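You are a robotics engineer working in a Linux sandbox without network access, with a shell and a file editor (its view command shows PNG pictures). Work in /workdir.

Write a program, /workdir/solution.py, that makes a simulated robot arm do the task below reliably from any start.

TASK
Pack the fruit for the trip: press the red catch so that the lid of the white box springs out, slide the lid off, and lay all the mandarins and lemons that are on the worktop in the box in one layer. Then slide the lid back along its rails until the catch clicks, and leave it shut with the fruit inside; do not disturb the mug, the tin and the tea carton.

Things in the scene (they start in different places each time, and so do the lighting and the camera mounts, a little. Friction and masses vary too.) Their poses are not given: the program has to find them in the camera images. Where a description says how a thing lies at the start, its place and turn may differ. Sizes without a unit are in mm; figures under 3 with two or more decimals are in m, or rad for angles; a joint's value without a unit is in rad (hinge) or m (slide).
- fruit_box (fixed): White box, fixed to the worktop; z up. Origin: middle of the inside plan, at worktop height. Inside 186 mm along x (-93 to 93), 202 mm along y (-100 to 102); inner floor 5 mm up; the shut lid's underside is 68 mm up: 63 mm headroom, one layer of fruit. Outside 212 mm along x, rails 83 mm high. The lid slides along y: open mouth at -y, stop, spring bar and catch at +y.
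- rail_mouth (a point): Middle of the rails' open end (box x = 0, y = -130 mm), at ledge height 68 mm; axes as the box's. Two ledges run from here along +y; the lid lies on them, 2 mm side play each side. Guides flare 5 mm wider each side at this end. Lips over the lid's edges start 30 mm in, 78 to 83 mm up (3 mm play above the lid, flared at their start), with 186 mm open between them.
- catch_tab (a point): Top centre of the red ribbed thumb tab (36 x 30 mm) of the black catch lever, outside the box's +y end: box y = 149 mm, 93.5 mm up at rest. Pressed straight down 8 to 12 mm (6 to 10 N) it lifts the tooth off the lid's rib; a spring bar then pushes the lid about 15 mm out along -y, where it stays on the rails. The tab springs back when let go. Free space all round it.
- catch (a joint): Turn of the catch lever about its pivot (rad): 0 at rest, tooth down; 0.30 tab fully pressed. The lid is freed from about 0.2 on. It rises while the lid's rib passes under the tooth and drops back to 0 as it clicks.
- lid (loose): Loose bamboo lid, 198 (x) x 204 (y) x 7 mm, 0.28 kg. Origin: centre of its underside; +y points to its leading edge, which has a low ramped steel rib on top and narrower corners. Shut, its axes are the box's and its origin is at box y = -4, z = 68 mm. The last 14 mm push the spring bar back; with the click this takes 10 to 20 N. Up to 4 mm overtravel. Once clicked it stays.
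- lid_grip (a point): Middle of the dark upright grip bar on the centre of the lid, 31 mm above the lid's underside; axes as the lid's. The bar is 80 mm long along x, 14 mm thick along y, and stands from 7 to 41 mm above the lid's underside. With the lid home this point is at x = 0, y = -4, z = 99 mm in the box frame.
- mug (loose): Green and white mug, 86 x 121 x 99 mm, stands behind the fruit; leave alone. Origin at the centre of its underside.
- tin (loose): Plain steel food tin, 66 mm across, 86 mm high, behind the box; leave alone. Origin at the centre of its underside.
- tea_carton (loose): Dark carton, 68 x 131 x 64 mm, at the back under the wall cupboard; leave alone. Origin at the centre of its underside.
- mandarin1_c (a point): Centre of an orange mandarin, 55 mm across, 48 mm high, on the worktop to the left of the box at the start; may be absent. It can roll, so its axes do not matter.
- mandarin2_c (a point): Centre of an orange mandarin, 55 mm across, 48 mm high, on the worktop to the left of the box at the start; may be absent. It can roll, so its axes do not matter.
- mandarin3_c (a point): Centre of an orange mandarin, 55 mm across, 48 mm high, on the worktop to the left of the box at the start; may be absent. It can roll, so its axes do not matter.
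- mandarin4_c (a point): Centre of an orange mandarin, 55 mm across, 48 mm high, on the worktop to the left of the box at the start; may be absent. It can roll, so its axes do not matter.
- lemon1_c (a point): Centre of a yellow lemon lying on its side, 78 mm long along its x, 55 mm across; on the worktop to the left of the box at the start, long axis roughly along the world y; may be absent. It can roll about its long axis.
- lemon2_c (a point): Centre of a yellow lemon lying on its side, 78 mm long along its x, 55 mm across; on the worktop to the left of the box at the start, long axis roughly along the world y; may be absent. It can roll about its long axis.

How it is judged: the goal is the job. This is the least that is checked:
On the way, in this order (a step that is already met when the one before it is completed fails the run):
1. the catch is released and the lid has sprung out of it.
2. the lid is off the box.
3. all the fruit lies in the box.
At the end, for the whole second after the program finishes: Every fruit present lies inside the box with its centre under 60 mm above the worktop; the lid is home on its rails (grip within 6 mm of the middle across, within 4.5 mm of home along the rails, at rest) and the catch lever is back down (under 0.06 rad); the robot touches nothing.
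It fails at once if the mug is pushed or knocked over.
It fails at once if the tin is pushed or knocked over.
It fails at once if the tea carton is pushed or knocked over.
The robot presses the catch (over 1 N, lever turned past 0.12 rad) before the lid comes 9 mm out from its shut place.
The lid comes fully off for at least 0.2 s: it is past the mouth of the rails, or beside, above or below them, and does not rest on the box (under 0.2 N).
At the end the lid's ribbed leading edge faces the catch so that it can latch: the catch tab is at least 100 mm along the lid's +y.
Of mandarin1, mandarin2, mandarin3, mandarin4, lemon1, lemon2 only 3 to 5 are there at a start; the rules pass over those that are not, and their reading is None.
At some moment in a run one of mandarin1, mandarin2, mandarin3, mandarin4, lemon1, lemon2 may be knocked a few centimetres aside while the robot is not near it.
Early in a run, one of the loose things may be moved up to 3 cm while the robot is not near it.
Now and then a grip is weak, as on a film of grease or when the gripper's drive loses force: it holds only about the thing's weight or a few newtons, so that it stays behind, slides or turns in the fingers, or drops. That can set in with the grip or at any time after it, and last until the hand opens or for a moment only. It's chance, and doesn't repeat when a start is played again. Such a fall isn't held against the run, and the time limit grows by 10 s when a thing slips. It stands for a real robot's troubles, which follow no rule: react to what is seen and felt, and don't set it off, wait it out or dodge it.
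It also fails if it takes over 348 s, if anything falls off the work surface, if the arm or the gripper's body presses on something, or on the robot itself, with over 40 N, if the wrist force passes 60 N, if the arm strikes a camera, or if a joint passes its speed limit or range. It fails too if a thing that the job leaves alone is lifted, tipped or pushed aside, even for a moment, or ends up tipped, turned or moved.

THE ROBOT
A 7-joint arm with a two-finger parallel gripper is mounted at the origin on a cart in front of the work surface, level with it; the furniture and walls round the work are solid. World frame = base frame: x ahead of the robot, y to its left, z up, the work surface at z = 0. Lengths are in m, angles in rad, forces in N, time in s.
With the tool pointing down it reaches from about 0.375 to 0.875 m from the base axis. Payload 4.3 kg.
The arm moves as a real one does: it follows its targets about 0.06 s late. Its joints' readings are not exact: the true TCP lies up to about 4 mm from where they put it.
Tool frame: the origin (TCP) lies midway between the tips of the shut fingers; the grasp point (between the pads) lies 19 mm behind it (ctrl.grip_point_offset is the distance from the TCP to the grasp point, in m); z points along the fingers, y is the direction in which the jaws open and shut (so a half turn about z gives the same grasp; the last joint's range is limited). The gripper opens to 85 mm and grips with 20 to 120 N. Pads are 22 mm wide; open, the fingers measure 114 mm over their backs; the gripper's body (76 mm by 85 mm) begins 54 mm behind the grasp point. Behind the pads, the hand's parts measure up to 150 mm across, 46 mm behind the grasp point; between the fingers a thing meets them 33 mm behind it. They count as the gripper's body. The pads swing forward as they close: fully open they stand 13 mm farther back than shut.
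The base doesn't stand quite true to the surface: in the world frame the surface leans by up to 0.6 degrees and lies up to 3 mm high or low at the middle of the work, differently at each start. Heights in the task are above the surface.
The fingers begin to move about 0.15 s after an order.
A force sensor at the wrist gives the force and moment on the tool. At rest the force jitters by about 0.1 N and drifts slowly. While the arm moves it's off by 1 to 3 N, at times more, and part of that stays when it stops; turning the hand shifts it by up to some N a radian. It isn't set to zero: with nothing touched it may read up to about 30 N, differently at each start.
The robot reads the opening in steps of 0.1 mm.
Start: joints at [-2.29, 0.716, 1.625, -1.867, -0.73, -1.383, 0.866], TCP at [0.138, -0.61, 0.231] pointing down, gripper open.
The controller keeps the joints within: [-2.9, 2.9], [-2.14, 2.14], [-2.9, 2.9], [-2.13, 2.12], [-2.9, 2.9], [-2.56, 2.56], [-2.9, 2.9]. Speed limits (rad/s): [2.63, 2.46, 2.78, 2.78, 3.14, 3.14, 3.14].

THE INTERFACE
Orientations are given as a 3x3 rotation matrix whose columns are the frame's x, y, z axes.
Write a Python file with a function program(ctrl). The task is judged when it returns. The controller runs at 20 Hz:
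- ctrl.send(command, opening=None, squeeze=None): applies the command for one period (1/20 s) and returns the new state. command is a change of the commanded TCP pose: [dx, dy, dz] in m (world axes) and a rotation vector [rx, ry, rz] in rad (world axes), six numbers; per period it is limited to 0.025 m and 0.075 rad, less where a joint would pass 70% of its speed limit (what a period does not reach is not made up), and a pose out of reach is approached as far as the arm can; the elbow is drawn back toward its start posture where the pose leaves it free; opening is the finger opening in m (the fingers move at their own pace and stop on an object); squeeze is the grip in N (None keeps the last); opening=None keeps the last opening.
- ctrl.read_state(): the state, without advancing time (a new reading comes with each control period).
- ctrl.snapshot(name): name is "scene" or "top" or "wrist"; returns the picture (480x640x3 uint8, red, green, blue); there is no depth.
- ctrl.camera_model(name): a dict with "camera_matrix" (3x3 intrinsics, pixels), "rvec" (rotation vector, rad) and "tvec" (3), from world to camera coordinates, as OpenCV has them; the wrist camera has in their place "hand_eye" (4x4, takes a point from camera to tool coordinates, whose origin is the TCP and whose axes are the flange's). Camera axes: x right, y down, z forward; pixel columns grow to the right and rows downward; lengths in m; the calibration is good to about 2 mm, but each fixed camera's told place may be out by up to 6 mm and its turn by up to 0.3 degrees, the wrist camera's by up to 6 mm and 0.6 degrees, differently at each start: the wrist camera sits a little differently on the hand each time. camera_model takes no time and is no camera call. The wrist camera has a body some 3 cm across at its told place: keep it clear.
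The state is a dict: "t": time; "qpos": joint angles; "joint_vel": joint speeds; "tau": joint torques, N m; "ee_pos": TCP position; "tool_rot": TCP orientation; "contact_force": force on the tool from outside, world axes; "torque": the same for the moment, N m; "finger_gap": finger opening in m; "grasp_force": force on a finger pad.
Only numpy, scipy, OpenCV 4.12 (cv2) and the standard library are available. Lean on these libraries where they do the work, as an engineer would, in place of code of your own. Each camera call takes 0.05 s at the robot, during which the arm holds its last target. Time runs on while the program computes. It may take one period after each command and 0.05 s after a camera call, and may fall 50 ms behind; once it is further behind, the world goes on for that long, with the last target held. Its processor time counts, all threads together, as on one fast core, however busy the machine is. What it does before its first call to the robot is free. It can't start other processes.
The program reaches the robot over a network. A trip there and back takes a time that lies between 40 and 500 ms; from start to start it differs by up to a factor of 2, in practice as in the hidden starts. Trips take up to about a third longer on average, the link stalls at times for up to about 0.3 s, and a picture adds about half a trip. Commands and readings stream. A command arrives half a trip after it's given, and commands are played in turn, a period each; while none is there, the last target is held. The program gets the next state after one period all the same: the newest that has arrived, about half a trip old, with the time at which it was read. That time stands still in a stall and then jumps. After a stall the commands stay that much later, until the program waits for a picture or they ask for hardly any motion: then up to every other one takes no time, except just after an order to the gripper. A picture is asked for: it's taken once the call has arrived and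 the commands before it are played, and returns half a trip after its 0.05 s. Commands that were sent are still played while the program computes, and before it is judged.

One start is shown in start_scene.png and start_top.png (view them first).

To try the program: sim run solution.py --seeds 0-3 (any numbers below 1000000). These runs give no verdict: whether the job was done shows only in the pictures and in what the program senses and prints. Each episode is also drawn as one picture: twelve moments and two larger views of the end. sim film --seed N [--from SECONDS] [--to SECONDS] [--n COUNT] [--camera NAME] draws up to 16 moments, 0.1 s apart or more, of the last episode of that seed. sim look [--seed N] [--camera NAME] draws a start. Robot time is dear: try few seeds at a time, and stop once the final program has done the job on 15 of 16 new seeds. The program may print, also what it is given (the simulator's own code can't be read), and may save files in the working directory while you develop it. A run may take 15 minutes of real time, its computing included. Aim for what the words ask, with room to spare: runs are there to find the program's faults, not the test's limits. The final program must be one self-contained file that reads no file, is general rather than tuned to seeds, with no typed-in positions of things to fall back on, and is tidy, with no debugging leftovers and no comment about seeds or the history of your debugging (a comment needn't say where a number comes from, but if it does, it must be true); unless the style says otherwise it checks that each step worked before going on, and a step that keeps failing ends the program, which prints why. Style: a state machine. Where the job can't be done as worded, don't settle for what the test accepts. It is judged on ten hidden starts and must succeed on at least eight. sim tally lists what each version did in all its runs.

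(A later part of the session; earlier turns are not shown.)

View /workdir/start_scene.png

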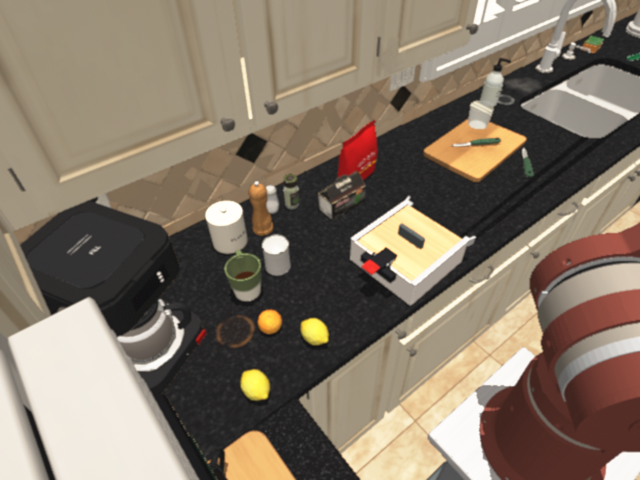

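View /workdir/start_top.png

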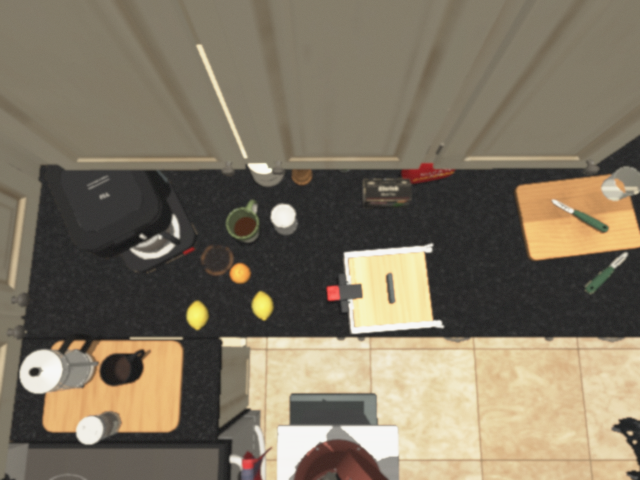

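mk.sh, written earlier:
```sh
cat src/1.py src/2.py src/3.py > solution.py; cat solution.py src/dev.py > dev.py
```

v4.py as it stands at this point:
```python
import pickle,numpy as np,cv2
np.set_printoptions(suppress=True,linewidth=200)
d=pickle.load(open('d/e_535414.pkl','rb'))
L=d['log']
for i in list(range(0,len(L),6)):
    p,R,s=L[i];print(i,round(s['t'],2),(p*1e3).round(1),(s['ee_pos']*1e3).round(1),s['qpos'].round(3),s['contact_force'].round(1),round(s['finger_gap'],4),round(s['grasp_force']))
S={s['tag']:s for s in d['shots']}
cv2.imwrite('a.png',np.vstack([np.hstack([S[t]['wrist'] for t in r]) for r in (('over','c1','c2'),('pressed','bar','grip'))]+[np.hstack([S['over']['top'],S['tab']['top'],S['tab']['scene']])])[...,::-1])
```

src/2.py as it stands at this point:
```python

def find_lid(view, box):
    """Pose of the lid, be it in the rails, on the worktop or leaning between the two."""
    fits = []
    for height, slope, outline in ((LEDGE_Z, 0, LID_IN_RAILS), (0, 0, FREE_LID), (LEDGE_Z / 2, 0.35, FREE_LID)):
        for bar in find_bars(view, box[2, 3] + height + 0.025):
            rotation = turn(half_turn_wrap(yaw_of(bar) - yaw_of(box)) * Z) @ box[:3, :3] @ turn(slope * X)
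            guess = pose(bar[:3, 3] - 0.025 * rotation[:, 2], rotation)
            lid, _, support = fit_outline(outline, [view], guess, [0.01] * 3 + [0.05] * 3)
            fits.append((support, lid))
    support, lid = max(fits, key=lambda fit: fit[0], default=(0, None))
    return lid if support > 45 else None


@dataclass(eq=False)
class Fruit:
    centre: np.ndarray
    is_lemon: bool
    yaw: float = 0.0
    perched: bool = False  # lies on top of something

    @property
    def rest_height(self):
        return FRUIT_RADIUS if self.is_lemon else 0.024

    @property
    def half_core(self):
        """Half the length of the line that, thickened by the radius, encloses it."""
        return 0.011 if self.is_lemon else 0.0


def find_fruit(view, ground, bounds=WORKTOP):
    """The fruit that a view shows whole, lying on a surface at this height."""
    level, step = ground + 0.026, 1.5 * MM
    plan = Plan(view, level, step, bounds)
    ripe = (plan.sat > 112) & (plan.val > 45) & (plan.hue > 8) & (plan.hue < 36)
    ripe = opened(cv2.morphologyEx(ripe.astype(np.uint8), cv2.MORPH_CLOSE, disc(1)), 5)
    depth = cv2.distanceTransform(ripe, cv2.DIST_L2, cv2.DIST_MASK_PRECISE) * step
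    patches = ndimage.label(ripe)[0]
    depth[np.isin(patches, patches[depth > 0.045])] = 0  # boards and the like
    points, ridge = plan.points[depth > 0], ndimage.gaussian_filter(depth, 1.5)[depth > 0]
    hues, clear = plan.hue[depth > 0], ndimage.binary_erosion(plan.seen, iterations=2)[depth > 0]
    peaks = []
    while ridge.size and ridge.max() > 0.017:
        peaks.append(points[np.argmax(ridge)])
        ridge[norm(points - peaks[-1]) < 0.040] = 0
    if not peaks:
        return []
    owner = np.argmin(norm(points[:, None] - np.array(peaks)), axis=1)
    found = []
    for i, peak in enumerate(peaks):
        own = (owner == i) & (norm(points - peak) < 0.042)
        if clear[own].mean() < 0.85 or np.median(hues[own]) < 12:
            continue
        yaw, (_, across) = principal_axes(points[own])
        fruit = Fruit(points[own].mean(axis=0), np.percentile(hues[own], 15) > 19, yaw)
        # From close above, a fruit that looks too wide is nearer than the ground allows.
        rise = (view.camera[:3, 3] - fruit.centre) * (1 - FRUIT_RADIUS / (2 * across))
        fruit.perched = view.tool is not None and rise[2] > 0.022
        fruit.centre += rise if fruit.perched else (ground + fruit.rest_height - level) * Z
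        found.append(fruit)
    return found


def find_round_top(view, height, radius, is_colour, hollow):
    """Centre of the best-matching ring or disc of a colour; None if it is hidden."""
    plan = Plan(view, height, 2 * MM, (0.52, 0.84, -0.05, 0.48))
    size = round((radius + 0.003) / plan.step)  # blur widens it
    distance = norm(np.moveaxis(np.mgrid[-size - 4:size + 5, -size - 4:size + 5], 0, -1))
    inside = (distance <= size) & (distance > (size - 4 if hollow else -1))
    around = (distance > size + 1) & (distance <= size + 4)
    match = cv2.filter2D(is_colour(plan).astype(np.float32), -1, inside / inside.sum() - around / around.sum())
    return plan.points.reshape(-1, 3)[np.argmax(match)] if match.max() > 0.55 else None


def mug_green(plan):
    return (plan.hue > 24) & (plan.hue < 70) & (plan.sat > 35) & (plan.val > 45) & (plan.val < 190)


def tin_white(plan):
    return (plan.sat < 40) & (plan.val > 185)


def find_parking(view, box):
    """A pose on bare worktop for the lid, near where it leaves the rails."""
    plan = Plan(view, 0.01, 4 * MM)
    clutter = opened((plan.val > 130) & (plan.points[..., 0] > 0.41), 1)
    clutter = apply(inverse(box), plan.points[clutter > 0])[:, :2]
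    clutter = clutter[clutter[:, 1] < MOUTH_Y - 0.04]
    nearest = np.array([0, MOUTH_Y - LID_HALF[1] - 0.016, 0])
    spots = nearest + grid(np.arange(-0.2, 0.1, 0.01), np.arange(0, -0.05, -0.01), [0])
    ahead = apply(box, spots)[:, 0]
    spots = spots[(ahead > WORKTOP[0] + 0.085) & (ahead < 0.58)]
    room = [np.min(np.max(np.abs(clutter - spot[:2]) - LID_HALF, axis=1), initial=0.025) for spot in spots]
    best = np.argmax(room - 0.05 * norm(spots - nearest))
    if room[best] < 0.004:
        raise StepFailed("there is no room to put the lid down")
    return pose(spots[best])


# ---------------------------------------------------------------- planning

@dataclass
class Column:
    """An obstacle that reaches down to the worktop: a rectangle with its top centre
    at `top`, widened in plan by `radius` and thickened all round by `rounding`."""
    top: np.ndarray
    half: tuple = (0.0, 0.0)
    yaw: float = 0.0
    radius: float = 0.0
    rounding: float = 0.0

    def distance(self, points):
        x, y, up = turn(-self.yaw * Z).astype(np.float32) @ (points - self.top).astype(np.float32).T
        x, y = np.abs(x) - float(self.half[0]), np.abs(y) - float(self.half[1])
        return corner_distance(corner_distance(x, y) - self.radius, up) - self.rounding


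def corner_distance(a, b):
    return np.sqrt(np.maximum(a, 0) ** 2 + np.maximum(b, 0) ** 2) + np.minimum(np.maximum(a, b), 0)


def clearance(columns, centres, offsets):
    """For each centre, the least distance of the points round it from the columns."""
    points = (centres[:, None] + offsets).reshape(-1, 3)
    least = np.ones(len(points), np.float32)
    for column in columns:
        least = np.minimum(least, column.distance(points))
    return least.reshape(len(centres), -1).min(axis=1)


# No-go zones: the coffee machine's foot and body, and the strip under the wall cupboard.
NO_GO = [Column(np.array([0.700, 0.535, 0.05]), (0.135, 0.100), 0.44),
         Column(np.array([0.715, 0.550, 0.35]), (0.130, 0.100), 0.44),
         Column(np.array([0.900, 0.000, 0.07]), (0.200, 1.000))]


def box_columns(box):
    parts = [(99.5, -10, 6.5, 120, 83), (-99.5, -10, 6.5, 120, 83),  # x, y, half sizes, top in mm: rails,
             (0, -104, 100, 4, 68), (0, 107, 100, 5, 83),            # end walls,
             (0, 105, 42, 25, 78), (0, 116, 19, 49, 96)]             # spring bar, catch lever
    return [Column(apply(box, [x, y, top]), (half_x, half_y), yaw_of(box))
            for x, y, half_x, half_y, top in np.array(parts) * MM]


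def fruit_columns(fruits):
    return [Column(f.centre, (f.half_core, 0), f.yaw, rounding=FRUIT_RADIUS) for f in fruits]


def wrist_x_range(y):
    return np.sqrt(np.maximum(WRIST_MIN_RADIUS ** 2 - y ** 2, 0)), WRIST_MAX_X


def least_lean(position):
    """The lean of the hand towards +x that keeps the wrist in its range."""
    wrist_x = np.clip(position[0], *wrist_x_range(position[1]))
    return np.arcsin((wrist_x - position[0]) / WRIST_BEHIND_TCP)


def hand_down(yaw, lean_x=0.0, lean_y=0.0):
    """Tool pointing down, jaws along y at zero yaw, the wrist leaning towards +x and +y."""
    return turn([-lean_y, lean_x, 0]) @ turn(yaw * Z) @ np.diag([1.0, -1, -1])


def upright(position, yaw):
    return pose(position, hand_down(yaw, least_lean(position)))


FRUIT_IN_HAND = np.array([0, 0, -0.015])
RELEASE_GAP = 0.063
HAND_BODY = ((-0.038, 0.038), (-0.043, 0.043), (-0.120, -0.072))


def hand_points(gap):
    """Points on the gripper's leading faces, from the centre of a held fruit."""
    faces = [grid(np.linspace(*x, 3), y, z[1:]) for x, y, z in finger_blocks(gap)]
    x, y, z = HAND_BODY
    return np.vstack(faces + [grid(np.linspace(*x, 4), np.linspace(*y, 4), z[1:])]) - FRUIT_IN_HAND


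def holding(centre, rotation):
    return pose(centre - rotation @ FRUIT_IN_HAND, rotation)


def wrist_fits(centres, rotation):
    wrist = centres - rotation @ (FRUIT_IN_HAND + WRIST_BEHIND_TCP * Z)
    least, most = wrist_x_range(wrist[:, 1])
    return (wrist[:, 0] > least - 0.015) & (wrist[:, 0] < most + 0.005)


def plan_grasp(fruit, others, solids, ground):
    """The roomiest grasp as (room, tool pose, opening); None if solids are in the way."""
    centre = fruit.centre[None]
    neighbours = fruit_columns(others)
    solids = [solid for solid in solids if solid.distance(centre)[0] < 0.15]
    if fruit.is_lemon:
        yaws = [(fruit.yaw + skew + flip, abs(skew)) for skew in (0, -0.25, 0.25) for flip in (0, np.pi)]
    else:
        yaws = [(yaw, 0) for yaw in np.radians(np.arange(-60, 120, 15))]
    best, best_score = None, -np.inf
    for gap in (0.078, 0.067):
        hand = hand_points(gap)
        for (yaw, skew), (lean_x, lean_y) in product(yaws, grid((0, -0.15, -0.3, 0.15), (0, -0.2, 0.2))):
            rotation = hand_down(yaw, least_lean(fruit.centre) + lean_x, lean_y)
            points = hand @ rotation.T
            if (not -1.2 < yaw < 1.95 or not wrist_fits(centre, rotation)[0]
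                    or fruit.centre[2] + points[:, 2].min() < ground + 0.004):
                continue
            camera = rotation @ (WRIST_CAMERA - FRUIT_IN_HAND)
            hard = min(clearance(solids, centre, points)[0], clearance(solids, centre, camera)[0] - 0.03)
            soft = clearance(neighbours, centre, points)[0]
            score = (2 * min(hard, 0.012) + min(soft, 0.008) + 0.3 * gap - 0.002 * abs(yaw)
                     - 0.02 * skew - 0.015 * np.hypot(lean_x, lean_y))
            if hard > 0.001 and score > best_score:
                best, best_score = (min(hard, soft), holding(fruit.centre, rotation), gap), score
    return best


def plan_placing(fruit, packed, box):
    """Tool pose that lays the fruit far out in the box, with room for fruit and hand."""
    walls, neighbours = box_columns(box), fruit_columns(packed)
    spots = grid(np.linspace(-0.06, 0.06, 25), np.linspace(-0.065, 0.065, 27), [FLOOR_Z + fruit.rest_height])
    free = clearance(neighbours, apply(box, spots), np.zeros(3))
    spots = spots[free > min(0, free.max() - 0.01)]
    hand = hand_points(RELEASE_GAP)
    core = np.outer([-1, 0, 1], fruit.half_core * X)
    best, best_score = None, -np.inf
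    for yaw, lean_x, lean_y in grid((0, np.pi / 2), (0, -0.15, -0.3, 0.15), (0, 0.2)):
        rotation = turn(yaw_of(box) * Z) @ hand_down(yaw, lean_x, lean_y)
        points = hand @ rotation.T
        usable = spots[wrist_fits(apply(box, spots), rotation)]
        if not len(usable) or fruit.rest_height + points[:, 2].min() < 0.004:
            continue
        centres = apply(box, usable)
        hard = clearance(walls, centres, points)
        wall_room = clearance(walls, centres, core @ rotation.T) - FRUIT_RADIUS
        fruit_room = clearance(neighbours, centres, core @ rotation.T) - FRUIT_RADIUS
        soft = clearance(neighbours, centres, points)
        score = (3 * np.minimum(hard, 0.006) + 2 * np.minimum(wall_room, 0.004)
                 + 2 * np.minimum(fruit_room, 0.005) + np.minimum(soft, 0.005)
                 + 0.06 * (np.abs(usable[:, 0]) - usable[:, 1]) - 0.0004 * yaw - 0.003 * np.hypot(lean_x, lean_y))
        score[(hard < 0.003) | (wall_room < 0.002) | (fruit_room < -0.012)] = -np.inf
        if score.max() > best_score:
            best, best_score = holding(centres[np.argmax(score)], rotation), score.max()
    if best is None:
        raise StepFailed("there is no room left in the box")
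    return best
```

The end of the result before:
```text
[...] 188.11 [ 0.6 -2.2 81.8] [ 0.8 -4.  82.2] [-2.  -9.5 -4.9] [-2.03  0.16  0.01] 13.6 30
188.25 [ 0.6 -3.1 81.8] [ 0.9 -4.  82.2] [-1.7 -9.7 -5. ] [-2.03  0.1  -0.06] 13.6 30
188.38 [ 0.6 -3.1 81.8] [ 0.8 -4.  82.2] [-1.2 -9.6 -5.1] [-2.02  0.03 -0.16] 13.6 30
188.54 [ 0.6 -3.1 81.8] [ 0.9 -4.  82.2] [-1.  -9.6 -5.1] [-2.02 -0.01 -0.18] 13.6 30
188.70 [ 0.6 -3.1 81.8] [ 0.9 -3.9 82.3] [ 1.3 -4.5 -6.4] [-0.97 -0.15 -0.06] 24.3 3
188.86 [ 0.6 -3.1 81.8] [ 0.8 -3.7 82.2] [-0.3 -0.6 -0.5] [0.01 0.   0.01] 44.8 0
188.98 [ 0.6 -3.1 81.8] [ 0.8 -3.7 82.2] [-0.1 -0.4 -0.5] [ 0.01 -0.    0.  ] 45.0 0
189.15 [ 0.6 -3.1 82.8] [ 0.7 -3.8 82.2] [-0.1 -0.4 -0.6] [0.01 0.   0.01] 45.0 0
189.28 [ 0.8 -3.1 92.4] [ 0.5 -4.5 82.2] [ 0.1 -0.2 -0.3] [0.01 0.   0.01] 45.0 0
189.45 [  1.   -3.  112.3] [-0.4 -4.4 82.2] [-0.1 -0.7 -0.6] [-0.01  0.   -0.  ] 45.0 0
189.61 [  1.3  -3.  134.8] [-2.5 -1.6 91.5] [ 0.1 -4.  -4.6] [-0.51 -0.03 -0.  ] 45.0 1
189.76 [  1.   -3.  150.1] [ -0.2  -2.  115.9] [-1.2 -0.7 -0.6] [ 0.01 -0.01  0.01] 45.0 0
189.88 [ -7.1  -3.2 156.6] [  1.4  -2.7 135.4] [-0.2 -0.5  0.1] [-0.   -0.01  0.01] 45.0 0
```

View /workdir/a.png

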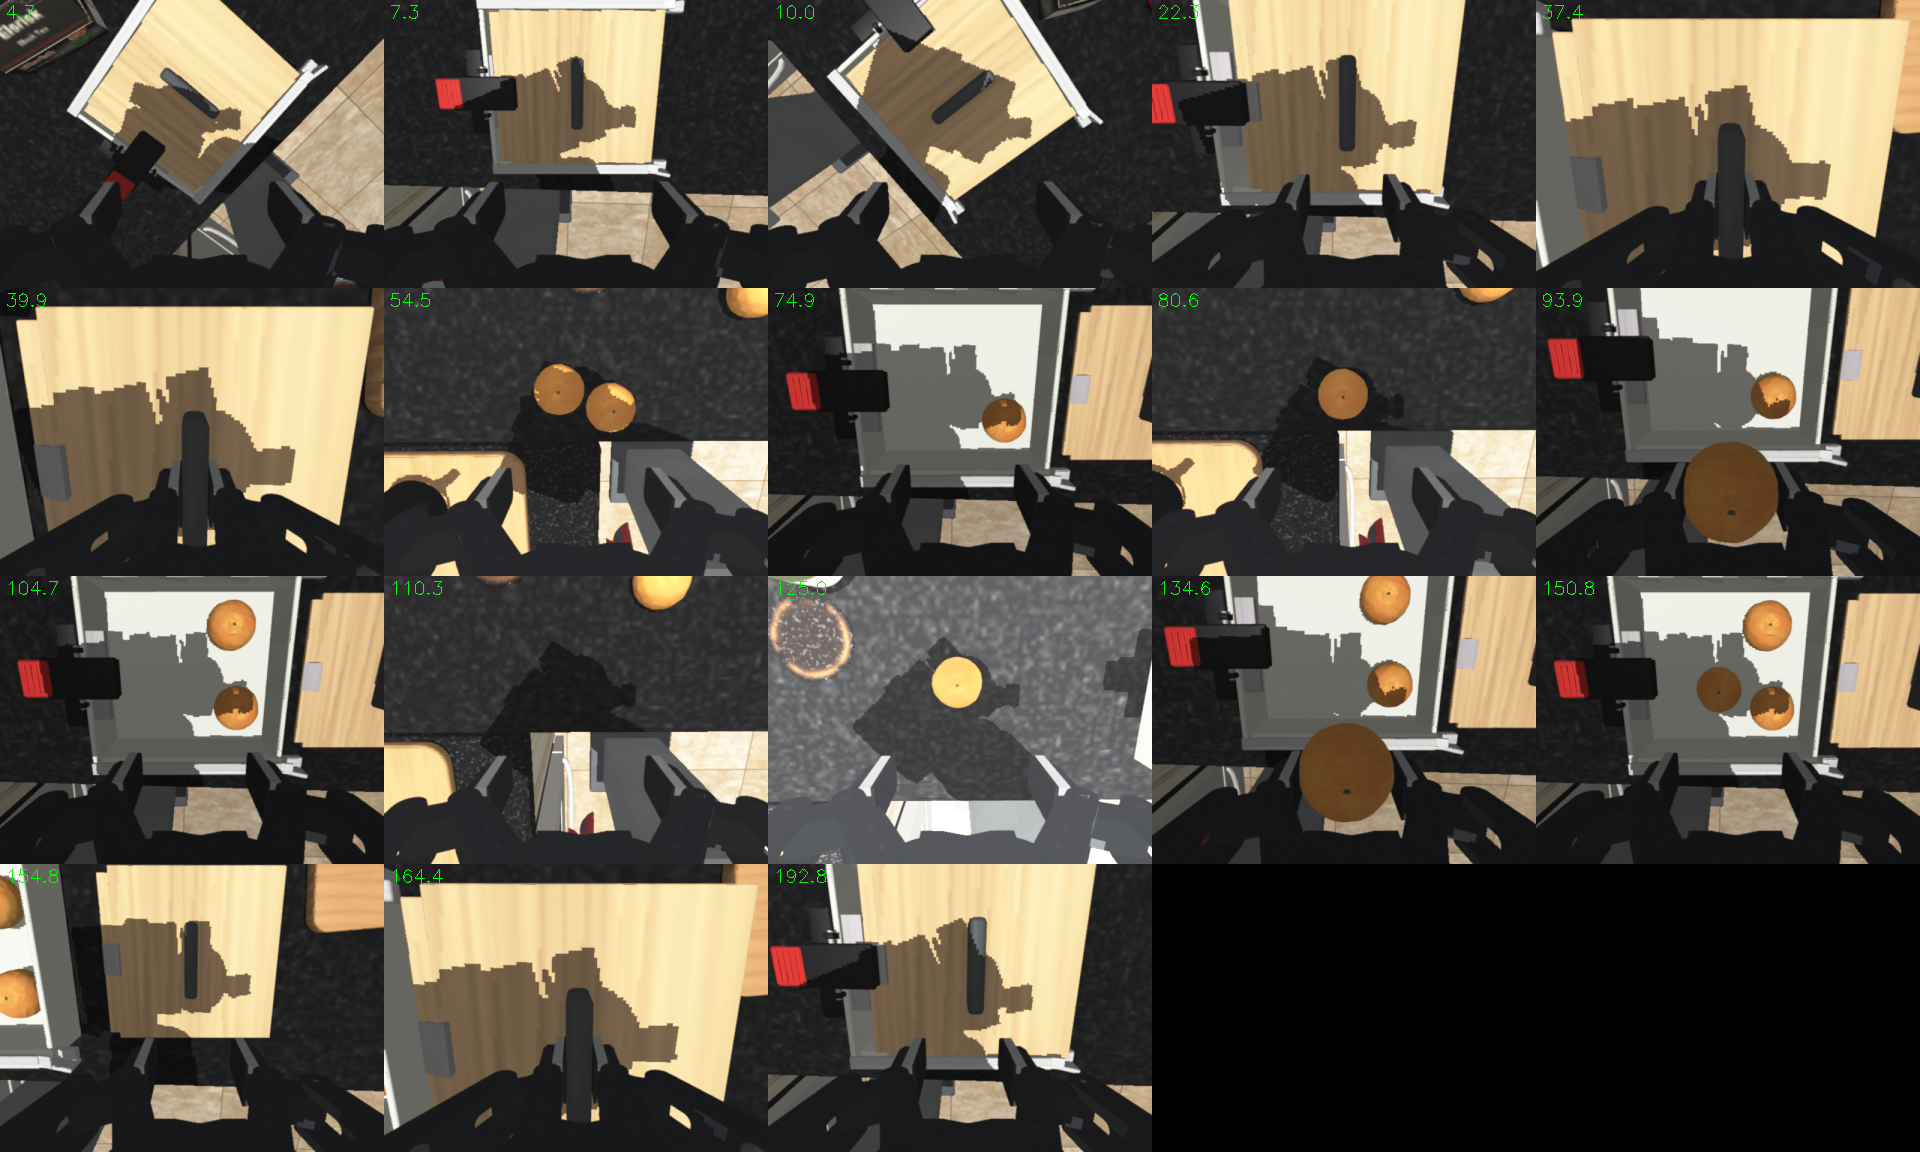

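```bash
cd /workdir; cat > t4.py <<'E'
exec(open('lib.py').read())
d=load(535414);trace(d,129.6,131.4,2);print();trace(d,69.4,71,2);print()
for T,s,b in [l for l in d['log'] if 47.5<l[1]['t']<54.6][::4]:print('%.2f'%s['t'],T[:3,3]*1e3,s['ee_pos']*1e3,s['qpos'],np.abs(s['joint_vel']).max().round(2))
B=d['box'];W={round(t,1):v for t,n,v in d['V'] if n=='wrist'};print(W.keys())
e=pickle.load(open('d/e_535414.pkl','rb'));s=[s for s in e['shots'] if s['tag']=='pressed'][0];T=pose(s['s']['ee_pos'],s['s']['tool_rot']);v0=W[74.9]
I=[]
for v in (W[74.9],View(s['wrist'],v0.matrix,T@inverse(v0.tool)@v0.camera),W[154.8],W[22.3]):
    im=cv2.resize(v.image,None,fx=1.5,fy=1.5)
    for c in box_columns(B):
        p=c.top+np.array([[1,1,0],[1,-1,0],[-1,-1,0],[-1,1,0]])*[*c.half,0]@B[:3,:3].T
        cv2.polylines(im,[(v.project(p)*1.5).round().astype('i4')],True,(0,255,0))
    I.append(im)
cv2.imwrite('a.png',np.vstack([np.hstack(I[:2]),np.hstack(I[2:])])[...,::-1])
E
python3 t4.py
```

View /workdir/a.png

```text
129.65 [  6. 339.  12.] [  5.6 337.   11.8] [-0.1 -0.4  0.4] [ 0.   -0.03  0.  ] 77.9 0
129.74 [  6. 339.  12.] [  5.6 337.   11.8] [-0.  -0.3  0.5] [ 0.01 -0.03 -0.  ] 77.9 0
129.85 [  6. 339.  12.] [  5.6 337.   11.8] [ 0.1 -0.2  0.4] [ 0.02 -0.02 -0.01] 77.9 0
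129.95 [  6. 339.  12.] [  5.6 337.   11.8] [ 0.  -0.3  0.4] [ 0.01 -0.03  0.  ] 66.5 0
130.03 [  6. 339.  12.] [  5.6 337.   11.8] [0.1 0.3 0.8] [ 0.09 -0.02  0.  ] 55.6 0
130.15 [  6. 339.  12.] [  5.6 337.   11.9] [-5.5 -1.2 38.1] [-0.14  0.97  0.07] 51.3 25
130.24 [  6. 339.  12.] [  5.6 337.   11.9] [-5.4 -1.2 38.3] [-0.15  0.96  0.07] 51.3 25
130.34 [  6.  339.   12.6] [  5.6 337.   11.9] [-5.5 -1.4 38.4] [-0.16  0.96  0.07] 51.3 25
130.45 [  6.  339.1  15.9] [  5.6 337.   11.9] [-5.5 -1.2 38.4] [-0.15  0.96  0.07] 51.3 25
130.54 [  6.1 339.1  23.4] [  5.6 337.   11.9] [-5.5 -1.2 38.4] [-0.15  0.97  0.07] 51.3 25
130.64 [  6.3 339.1  35.4] [  5.9 337.1  12.3] [-0.1 -1.3  0.5] [-0.09  0.   -0.01] 51.1 31
130.73 [  6.5 339.1  51.4] [  5.4 337.6  15.8] [-0.4 -0.9 -0.9] [ 0.02 -0.06  0.01] 51.1 31
130.85 [  6.7 339.1  70.2] [  2.8 338.   28.6] [-1.7 -0.1 -0.5] [ 0.   -0.01  0.01] 51.1 31
130.93 [  7.  339.1  90.1] [  2.8 338.7  43.2] [0.4 0.7 0.3] [ 0.02 -0.03 -0.  ] 51.1 31
131.05 [  7.2 339.2 109.4] [  2.5 337.7  66.6] [-0.4 -1.4 -0.2] [ 0.   -0.02 -0.  ] 51.1 31
131.12 [  7.4 339.2 126.3] [  2.6 337.   80.4] [ 0.3 -0.  -1. ] [-0.01 -0.01  0.  ] 51.1 31
131.18 [  7.6 339.2 139.4] [  3.2 336.7  94.1] [ 0.7 -1.9 -0.7] [ 0.01 -0.02 -0.01] 51.1 31
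131.32 [  7.7 339.2 148.1] [  4.8 337.  121.3] [-1.5 -0.9  0.1] [ 0.01 -0.02 -0.  ] 51.1 31

69.41 [-45.1 -53.   19.2] [-45.4 -54.4  20.8] [ 0.3 -0.   0.2] [ 0.16 -0.03  0.01] 50.6 31
69.53 [-45.1 -53.   18.5] [-45.5 -54.4  20. ] [ 0.1 -0.   0. ] [ 0.15 -0.02  0.  ] 50.6 31
69.62 [-45.1 -53.   17.8] [-45.5 -54.4  19.3] [ 0.1 -0.3  0.4] [ 0.16 -0.02  0.01] 50.6 31
69.73 [-45.2 -53.   17.1] [-45.6 -54.4  18.5] [0.2 0.3 0. ] [ 0.17 -0.02  0.01] 50.6 31
69.81 [-45.2 -53.   16.4] [-45.6 -54.4  18. ] [-0.2 -0.2 -0.1] [ 0.17 -0.02  0.  ] 50.6 31
69.92 [-45.2 -53.   15.7] [-45.7 -54.4  17.3] [0.4 0.2 9.1] [-0.   -0.02  0.01] 50.6 32
70.04 [-45.2 -53.   15.7] [-45.6 -54.6  16.8] [-0.3  4.1 29.7] [ 0.28  0.13 -0.01] 50.6 32
70.14 [-45.2 -53.   15.7] [-45.5 -54.7  16.5] [-0.   1.9 31.5] [-0.2   0.12 -0.  ] 50.6 31
70.22 [-45.2 -53.   15.7] [-45.6 -54.9  16.3] [ 0.7  2.7 32.3] [-0.02 -0.02  0.  ] 50.6 30
70.33 [-45.2 -53.   15.7] [-45.8 -54.8  16. ] [ 0.7 -0.2  0.8] [ 0.13 -0.02  0.01] 61.2 0
70.43 [-45.2 -53.   15.7] [-46.  -54.7  15.6] [ 0.2 -0.1  0.7] [ 0.14 -0.02  0.02] 63.1 0
70.51 [-45.2 -53.   15.7] [-46.  -54.7  15.5] [ 0.3 -0.3  0.5] [ 0.15 -0.02  0.02] 63.1 0
70.63 [-45.2 -53.   15.7] [-46.1 -54.7  15.5] [ 0.2 -0.   0.6] [ 0.14 -0.02  0.01] 63.1 0
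70.74 [-45.2 -53.   15.8] [-46.  -54.7  15.5] [ 0.2 -0.   0.5] [ 0.15 -0.02  0.02] 63.1 0
70.83 [-45.1 -53.   18. ] [-46.1 -54.7  15.5] [ 0.3 -0.   0.6] [ 0.15 -0.01  0.01] 63.1 0
70.92 [-45.1 -53.   24.9] [-46.1 -54.7  15.5] [ 0.2 -0.2  0.6] [ 0.14 -0.02  0.01] 63.1 0

47.51 [ 559.53 -415.53  138.58] [ 559.38 -413.96  110.15] [-1.43  0.95  1.42 -1.79 -0.99 -1.28  0.2 ] 0.31
47.67 [ 559.09 -413.2   149.67] [ 559.98 -415.02  138.35] [-1.44  0.91  1.45 -1.77 -0.95 -1.31  0.18] 0.19
47.91 [ 557.84 -406.54  150.  ] [ 559.8  -414.28  150.96] [-1.45  0.9   1.46 -1.76 -0.93 -1.32  0.18] 0.03
48.11 [ 555.48 -393.97  150.  ] [ 556.93 -408.43  149.69] [-1.45  0.89  1.46 -1.78 -0.92 -1.32  0.19] 0.16
48.31 [ 551.83 -374.54  150.  ] [ 555.12 -394.38  149.83] [-1.45  0.88  1.47 -1.81 -0.91 -1.3   0.22] 0.19
48.50 [ 546.81 -347.78  150.  ] [ 552.05 -376.4   150.62] [-1.45  0.86  1.48 -1.86 -0.9  -1.28  0.25] 0.27
48.71 [ 540.41 -313.73  150.  ] [ 546.17 -349.22  150.33] [-1.45  0.83  1.5  -1.92 -0.88 -1.25  0.31] 0.33
48.90 [ 532.73 -272.82  150.  ] [ 538.61 -319.48  150.3 ] [-1.45  0.79  1.52 -1.99 -0.86 -1.21  0.38] 0.38
49.10 [ 523.91 -225.82  150.  ] [ 530.89 -279.36  150.14] [-1.44  0.75  1.54 -2.07 -0.84 -1.17  0.46] 0.4
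49.29 [ 514.14 -173.79  150.  ] [ 530.08 -228.35  150.36] [-1.38  0.66  1.5  -2.12 -0.76 -1.05  0.47] 1.39
49.51 [ 503.66 -118.    150.  ] [ 511.38 -190.36  157.33] [-1.06  0.42  1.06 -2.12 -0.52 -0.83  0.32] 1.68
49.71 [492.75 -59.89 150.  ] [ 506.2  -123.47  155.41] [-0.77  0.37  0.81 -2.12 -0.4  -0.76  0.28] 1.33
49.90 [481.69  -0.99 150.  ] [493.84 -66.97 151.08] [-0.53  0.35  0.63 -2.12 -0.31 -0.73  0.29] 1.19
50.10 [470.77  57.15 150.  ] [482.41  -7.62 151.03] [-0.31  0.34  0.5  -2.12 -0.25 -0.71  0.35] 1.0
50.29 [460.29 113.   150.  ] [471.35  47.67 150.42] [-0.14  0.34  0.44 -2.12 -0.23 -0.71  0.43] 0.7
50.51 [450.5  165.13 150.  ] [460.03 106.57 150.2 ] [-0.01  0.34  0.43 -2.12 -0.22 -0.71  0.56] 0.64
50.71 [441.65 212.25 150.  ] [447.06 157.78 150.  ] [ 0.08  0.34  0.45 -2.12 -0.23 -0.71  0.69] 0.58
50.90 [433.95 253.3  150.  ] [439.15 203.3  150.08] [ 0.17  0.35  0.47 -2.1  -0.24 -0.73  0.79] 0.5
51.11 [427.52 287.5  150.  ] [431.23 246.58 149.86] [ 0.24  0.37  0.49 -2.07 -0.25 -0.75  0.89] 0.41
51.31 [422.47 314.41 150.  ] [424.95 281.21 149.84] [ 0.29  0.39  0.5  -2.04 -0.27 -0.77  0.96] 0.31
51.50 [418.79 334.   150.  ] [421.31 307.93 150.17] [ 0.34  0.41  0.51 -2.   -0.28 -0.79  1.01] 0.23
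51.69 [416.41 346.7  150.  ] [419.25 330.13 150.02] [ 0.37  0.43  0.52 -1.97 -0.29 -0.81  1.05] 0.16
51.91 [415.14 353.47 150.  ] [416.3  344.54 149.78] [ 0.39  0.44  0.53 -1.96 -0.3  -0.82  1.08] 0.11
52.11 [414.69 355.87 150.  ] [415.12 352.04 150.18] [ 0.39  0.45  0.54 -1.95 -0.31 -0.82  1.1 ] 0.07
52.30 [414.64 356.11 150.  ] [413.59 356.38 150.36] [ 0.39  0.45  0.55 -1.95 -0.31 -0.83  1.11] 0.06
52.51 [414.64 356.11 150.  ] [415.91 356.81 150.99] [ 0.38  0.45  0.57 -1.95 -0.32 -0.83  1.11] 0.06
52.70 [414.64 356.11 150.  ] [416.72 356.22 150.83] [ 0.37  0.45  0.58 -1.95 -0.32 -0.83  1.12] 0.05
52.91 [414.64 356.11 150.  ] [414.72 354.57 149.39] [ 0.36  0.45  0.58 -1.96 -0.33 -0.83  1.12] 0.04
53.11 [414.64 356.11 150.  ] [414.72 354.62 149.23] [ 0.36  0.45  0.59 -1.96 -0.33 -0.83  1.13] 0.03
53.30 [414.64 356.11 150.  ] [414.8  354.52 149.74] [ 0.35  0.45  0.6  -1.96 -0.33 -0.83  1.13] 0.03
53.49 [414.64 356.11 150.  ] [414.92 354.55 150.13] [ 0.35  0.45  0.6  -1.97 -0.34 -0.83  1.13] 0.03
53.70 [414.64 356.11 150.  ] [414.88 354.52 150.06] [ 0.34  0.44  0.61 -1.97 -0.34 -0.83  1.14] 0.02
53.90 [414.64 356.11 150.  ] [414.88 354.51 150.07] [ 0.34  0.44  0.61 -1.97 -0.34 -0.83  1.14] 0.02
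54.09 [414.64 356.11 150.  ] [414.87 354.54 150.1 ] [ 0.34  0.44  0.62 -1.97 -0.34 -0.83  1.14] 0.02
54.58 [414.64 356.11 150.  ] [414.84 354.53 150.08] [ 0.33  0.44  0.62 -1.97 -0.35 -0.83  1.14] 0.0
dict_keys([4.7, 7.3, 10.0, 22.3, 37.4, 39.9, 54.5, 74.9, 80.6, 93.9, 104.7, 110.3, 125.0, 134.6, 150.8, 154.8, 164.4, 192.8, 195.8, 218.6, 221.6, 242.6, 245.6, 266.6])
```

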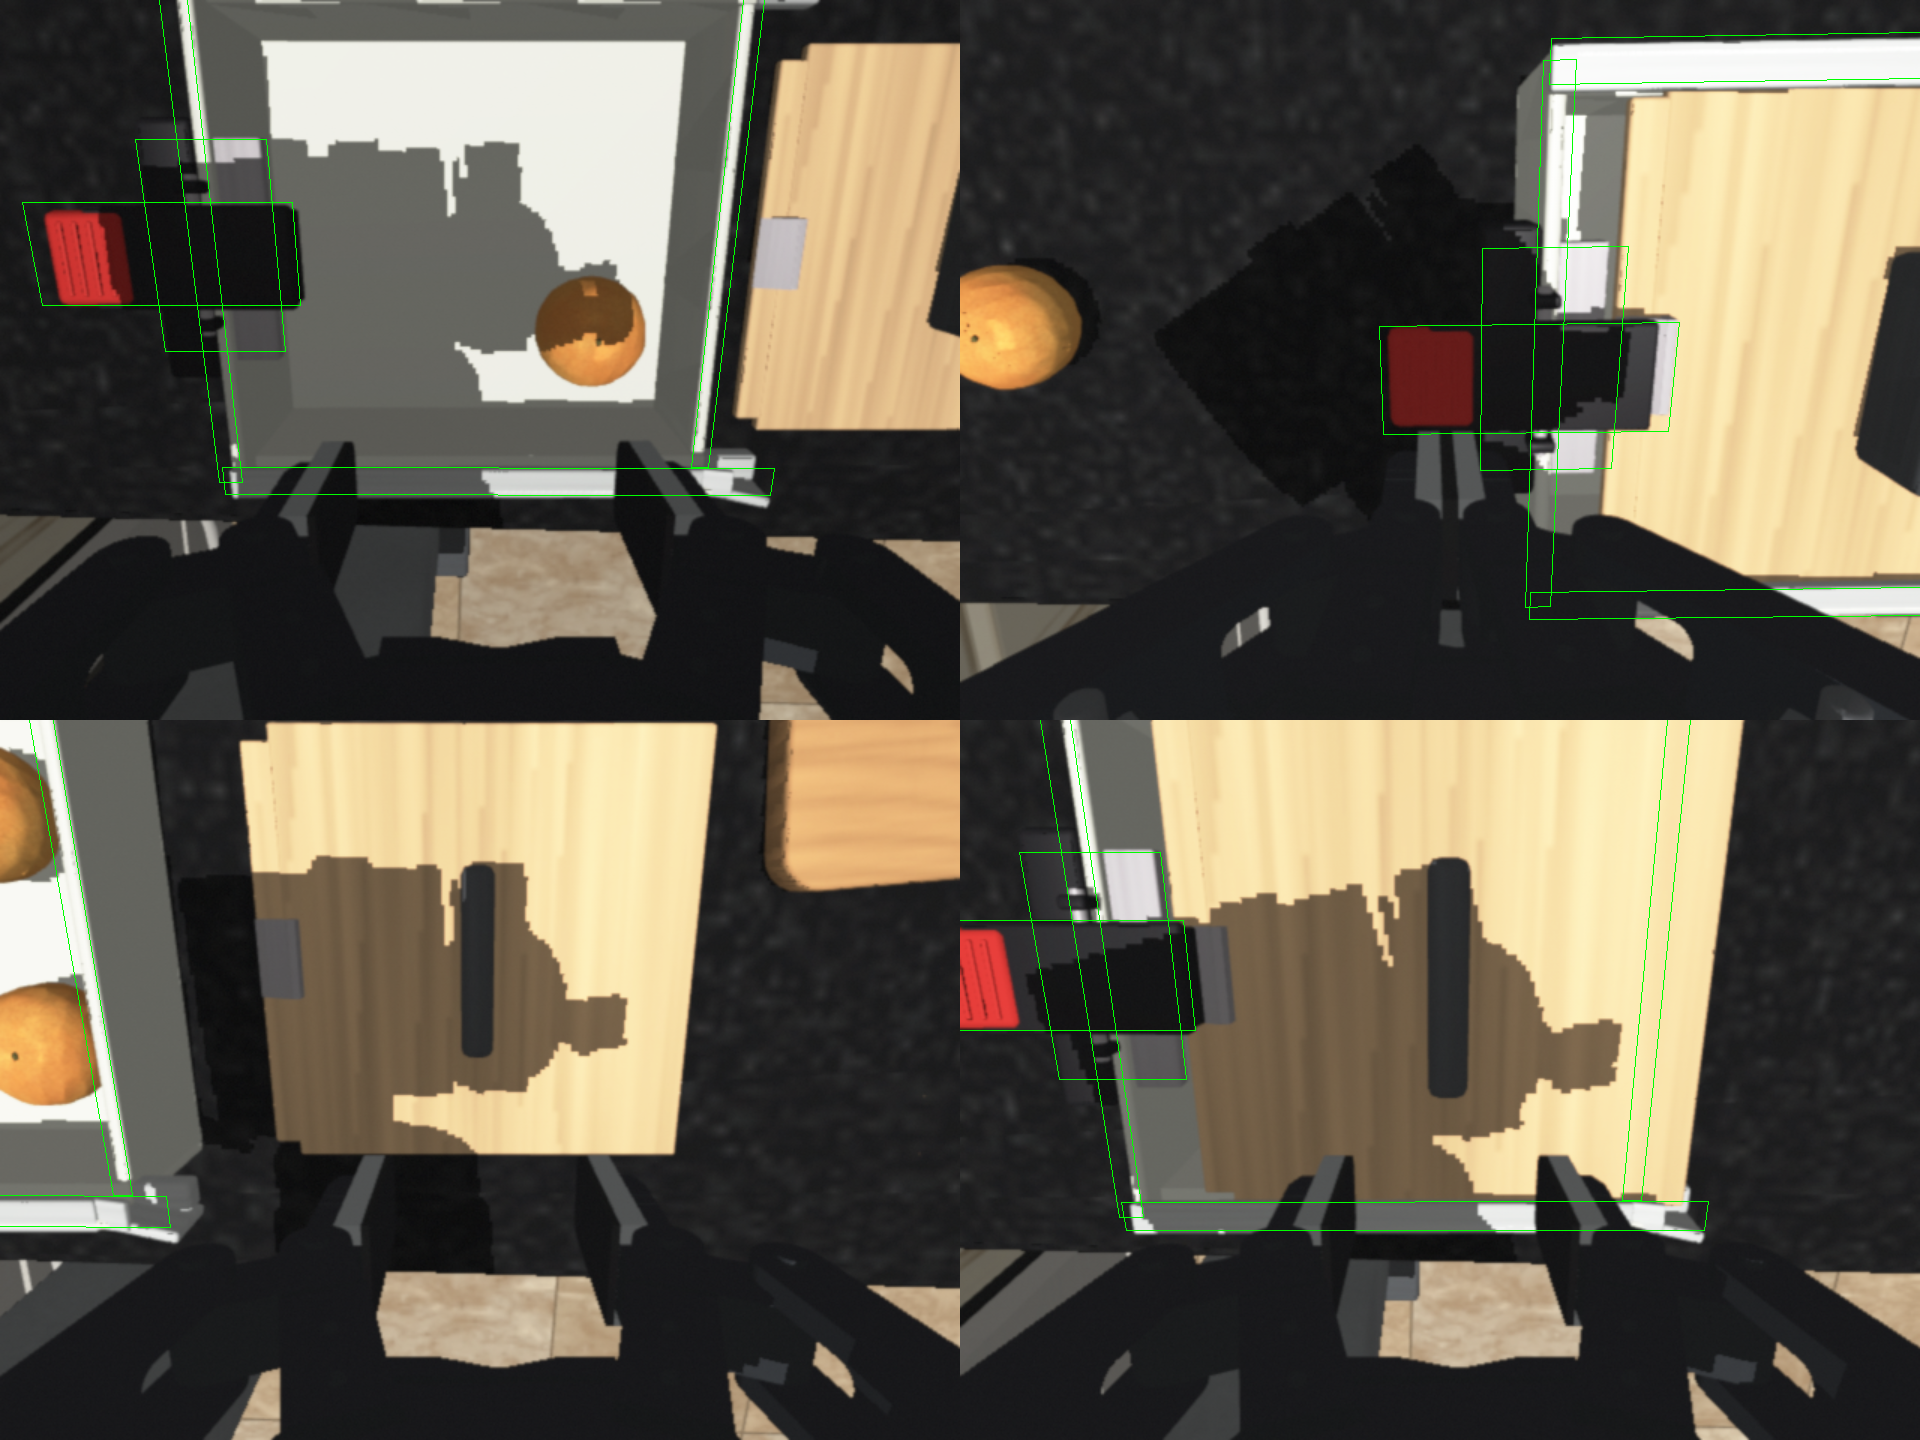

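```bash
cd /workdir; cat > ed.py <<'E'
def edit(f,*pairs):
    s=open(f).read()
    for a,b in pairs:
        assert s.count(a)==1,(s.count(a),a);s=s.replace(a,b)
    open(f,'w').write(s)
def swap(f,start,end,new):
    s=open(f).read();a=s.index(start);b=s.index(end,a);open(f,'w').write(s[:a]+new+s[b:])
E
python3 - <<'E'
from ed import *
edit('src/2.py',("(0, -104, 100, 4, 68), (0, 107, 100, 5, 83),  ","(0, -103, 100, 3, 68), (0, 105, 100, 3, 80),  "),("(0, 105, 42, 25, 78), (0, 116, 19, 49, 96)","(0, 107, 42, 24, 76), (0, 115, 19, 50, 96)"),
("def plan_placing(fruit, packed, box):","def plan_placing(fruit, opening, packed, box):"),("hand_points(RELEASE_GAP)","hand_points(opening)"),("RELEASE_GAP = 0.063\n",""),("(0, 0.2)):\n        rotation = turn","(0, 0.2, -0.2)):\n        rotation = turn"))
E
cat > t5.py <<'E'
exec(open('lib.py').read())
rng=np.random.default_rng(0);ims=[]
for k in range(24):
    box=pose([rng.uniform(.49,.61),rng.uniform(-.2,-.04),0],turn(Z*rng.uniform(-.2,.2)));P=[];im=np.zeros((260,240,3),'u1');cv2.rectangle(im,(27,28),(213,230),(255,255,255));o=[]
    for l in ([1,1,0,0,0] if k%2 else [1,0,0,0,0]):
        f=Fruit(np.zeros(3),bool(l));t=time.time();g=.061 if l else .058
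        try:T=plan_placing(f,g,P,box)
        except StepFailed: o.append('FAIL');break
        t=time.time()-t;f.centre=apply(T,FRUIT_IN_HAND);f.yaw=yaw_of(T)
        o.append((round(1e3*min(.02,clearance(fruit_columns(P),f.centre[None],hand_points(g)@T[:3,:3].T)[0])),round(1e3*min(.02,clearance(fruit_columns(P),f.centre[None],np.zeros(3))[0]-.0275))))
        f.centre[:2]+=rng.normal(0,.003,2);P.append(f);q=apply(inverse(box),f.centre)*1e3;c=(int(120+q[0]),int(130-q[1]));ln=-(inverse(box)@T)[:2,2]*80
        cv2.ellipse(im,c,(39 if l else 27,27),-np.degrees(f.yaw-yaw_of(box)),0,360,(0,200,255));cv2.putText(im,'%d %d'%(len(P),np.degrees(f.yaw-yaw_of(box))),(c[0]-15,c[1]),0,.4,(255,255,255));cv2.line(im,c,(c[0]+int(ln[0]),c[1]-int(ln[1])),(0,255,0))
    print(box[:2,3],o,round(t,2));ims.append(im)
cv2.imwrite('a.png',np.vstack([np.hstack(ims[i:i+6]) for i in range(0,24,6)]))
E
sh mk.sh; python3 t5.py
```

View /workdir/a.png

```text
[ 0.57 -0.16] [(20, 20), (20, 20), (20, 7), (-7, 11), (-3, -8)] 0.11
[ 0.49 -0.08] [(20, 20), (20, 20), (20, 8), (-9, 7), (-13, -11)] 0.12
[ 0.61 -0.04] [(20, 20), (20, 20), (13, 5), (-2, 8), 'FAIL'] 1799220599.66
[ 0.6  -0.05] [(20, 20), (20, 20), (6, 9), (-9, 1), (-18, -8)] 0.08
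[ 0.58 -0.16] [(20, 20), (20, 20), (6, 6), (-1, 13), (-4, -3)] 0.11
[ 0.56 -0.15] [(20, 20), (20, 20), (17, 7), (-10, 6), (-6, -12)] 0.17
[ 0.6  -0.13] [(20, 20), (20, 20), (10, 9), (-5, 9), (-3, -3)] 0.09
[ 0.61 -0.2 ] [(20, 20), (20, 20), (10, 10), (-3, 0), (-22, -8)] 0.09
[ 0.52 -0.11] [(20, 20), (20, 20), (5, 5), (5, 9), (3, 1)] 0.16
[ 0.5  -0.07] [(20, 20), (20, 20), (16, 5), (-8, 7), (-12, -12)] 0.16
[ 0.56 -0.07] [(20, 20), (20, 20), (6, 6), (-6, 9), (-3, 2)] 0.16
[ 0.54 -0.05] [(20, 20), (20, 20), (17, 7), (-5, 11), (-8, -12)] 0.12
[ 0.51 -0.06] [(20, 20), (20, 20), (14, 5), (5, 10), (-2, 3)] 0.16
[ 0.53 -0.04] [(20, 20), (20, 20), (20, 7), (-6, 9), (-11, -12)] 0.12
[ 0.57 -0.09] [(20, 20), (20, 20), (7, 7), (-4, 11), (-2, -8)] 0.12
[ 0.49 -0.08] [(20, 20), (20, 20), (20, 7), (-7, 8), (-19, -9)] 0.14
[ 0.54 -0.19] [(20, 20), (20, 20), (14, 5), (-6, 10), (-16, -5)] 0.15
[ 0.59 -0.1 ] [(20, 20), (20, 20), (8, 8), (-7, 3), (-21, -11)] 0.11
[ 0.59 -0.12] [(20, 20), (20, 20), (6, 8), (-1, 8), (4, 3)] 0.12
[ 0.54 -0.15] [(20, 20), (20, 20), (19, 5), (-5, 10), (-18, -12)] 0.15
[ 0.52 -0.14] [(20, 20), (20, 20), (9, 6), (6, 5), (-3, 6)] 0.16
[ 0.59 -0.13] [(20, 20), (20, 20), (18, 6), (-5, 8), (-14, -9)] 0.08
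[ 0.5  -0.14] [(20, 20), (20, 20), (10, 6), (-3, 12), (-15, -4)] 0.16
[ 0.49 -0.09] [(20, 20), (20, 20), (4, 20), (10, 6), (-10, -8)] 0.15
```

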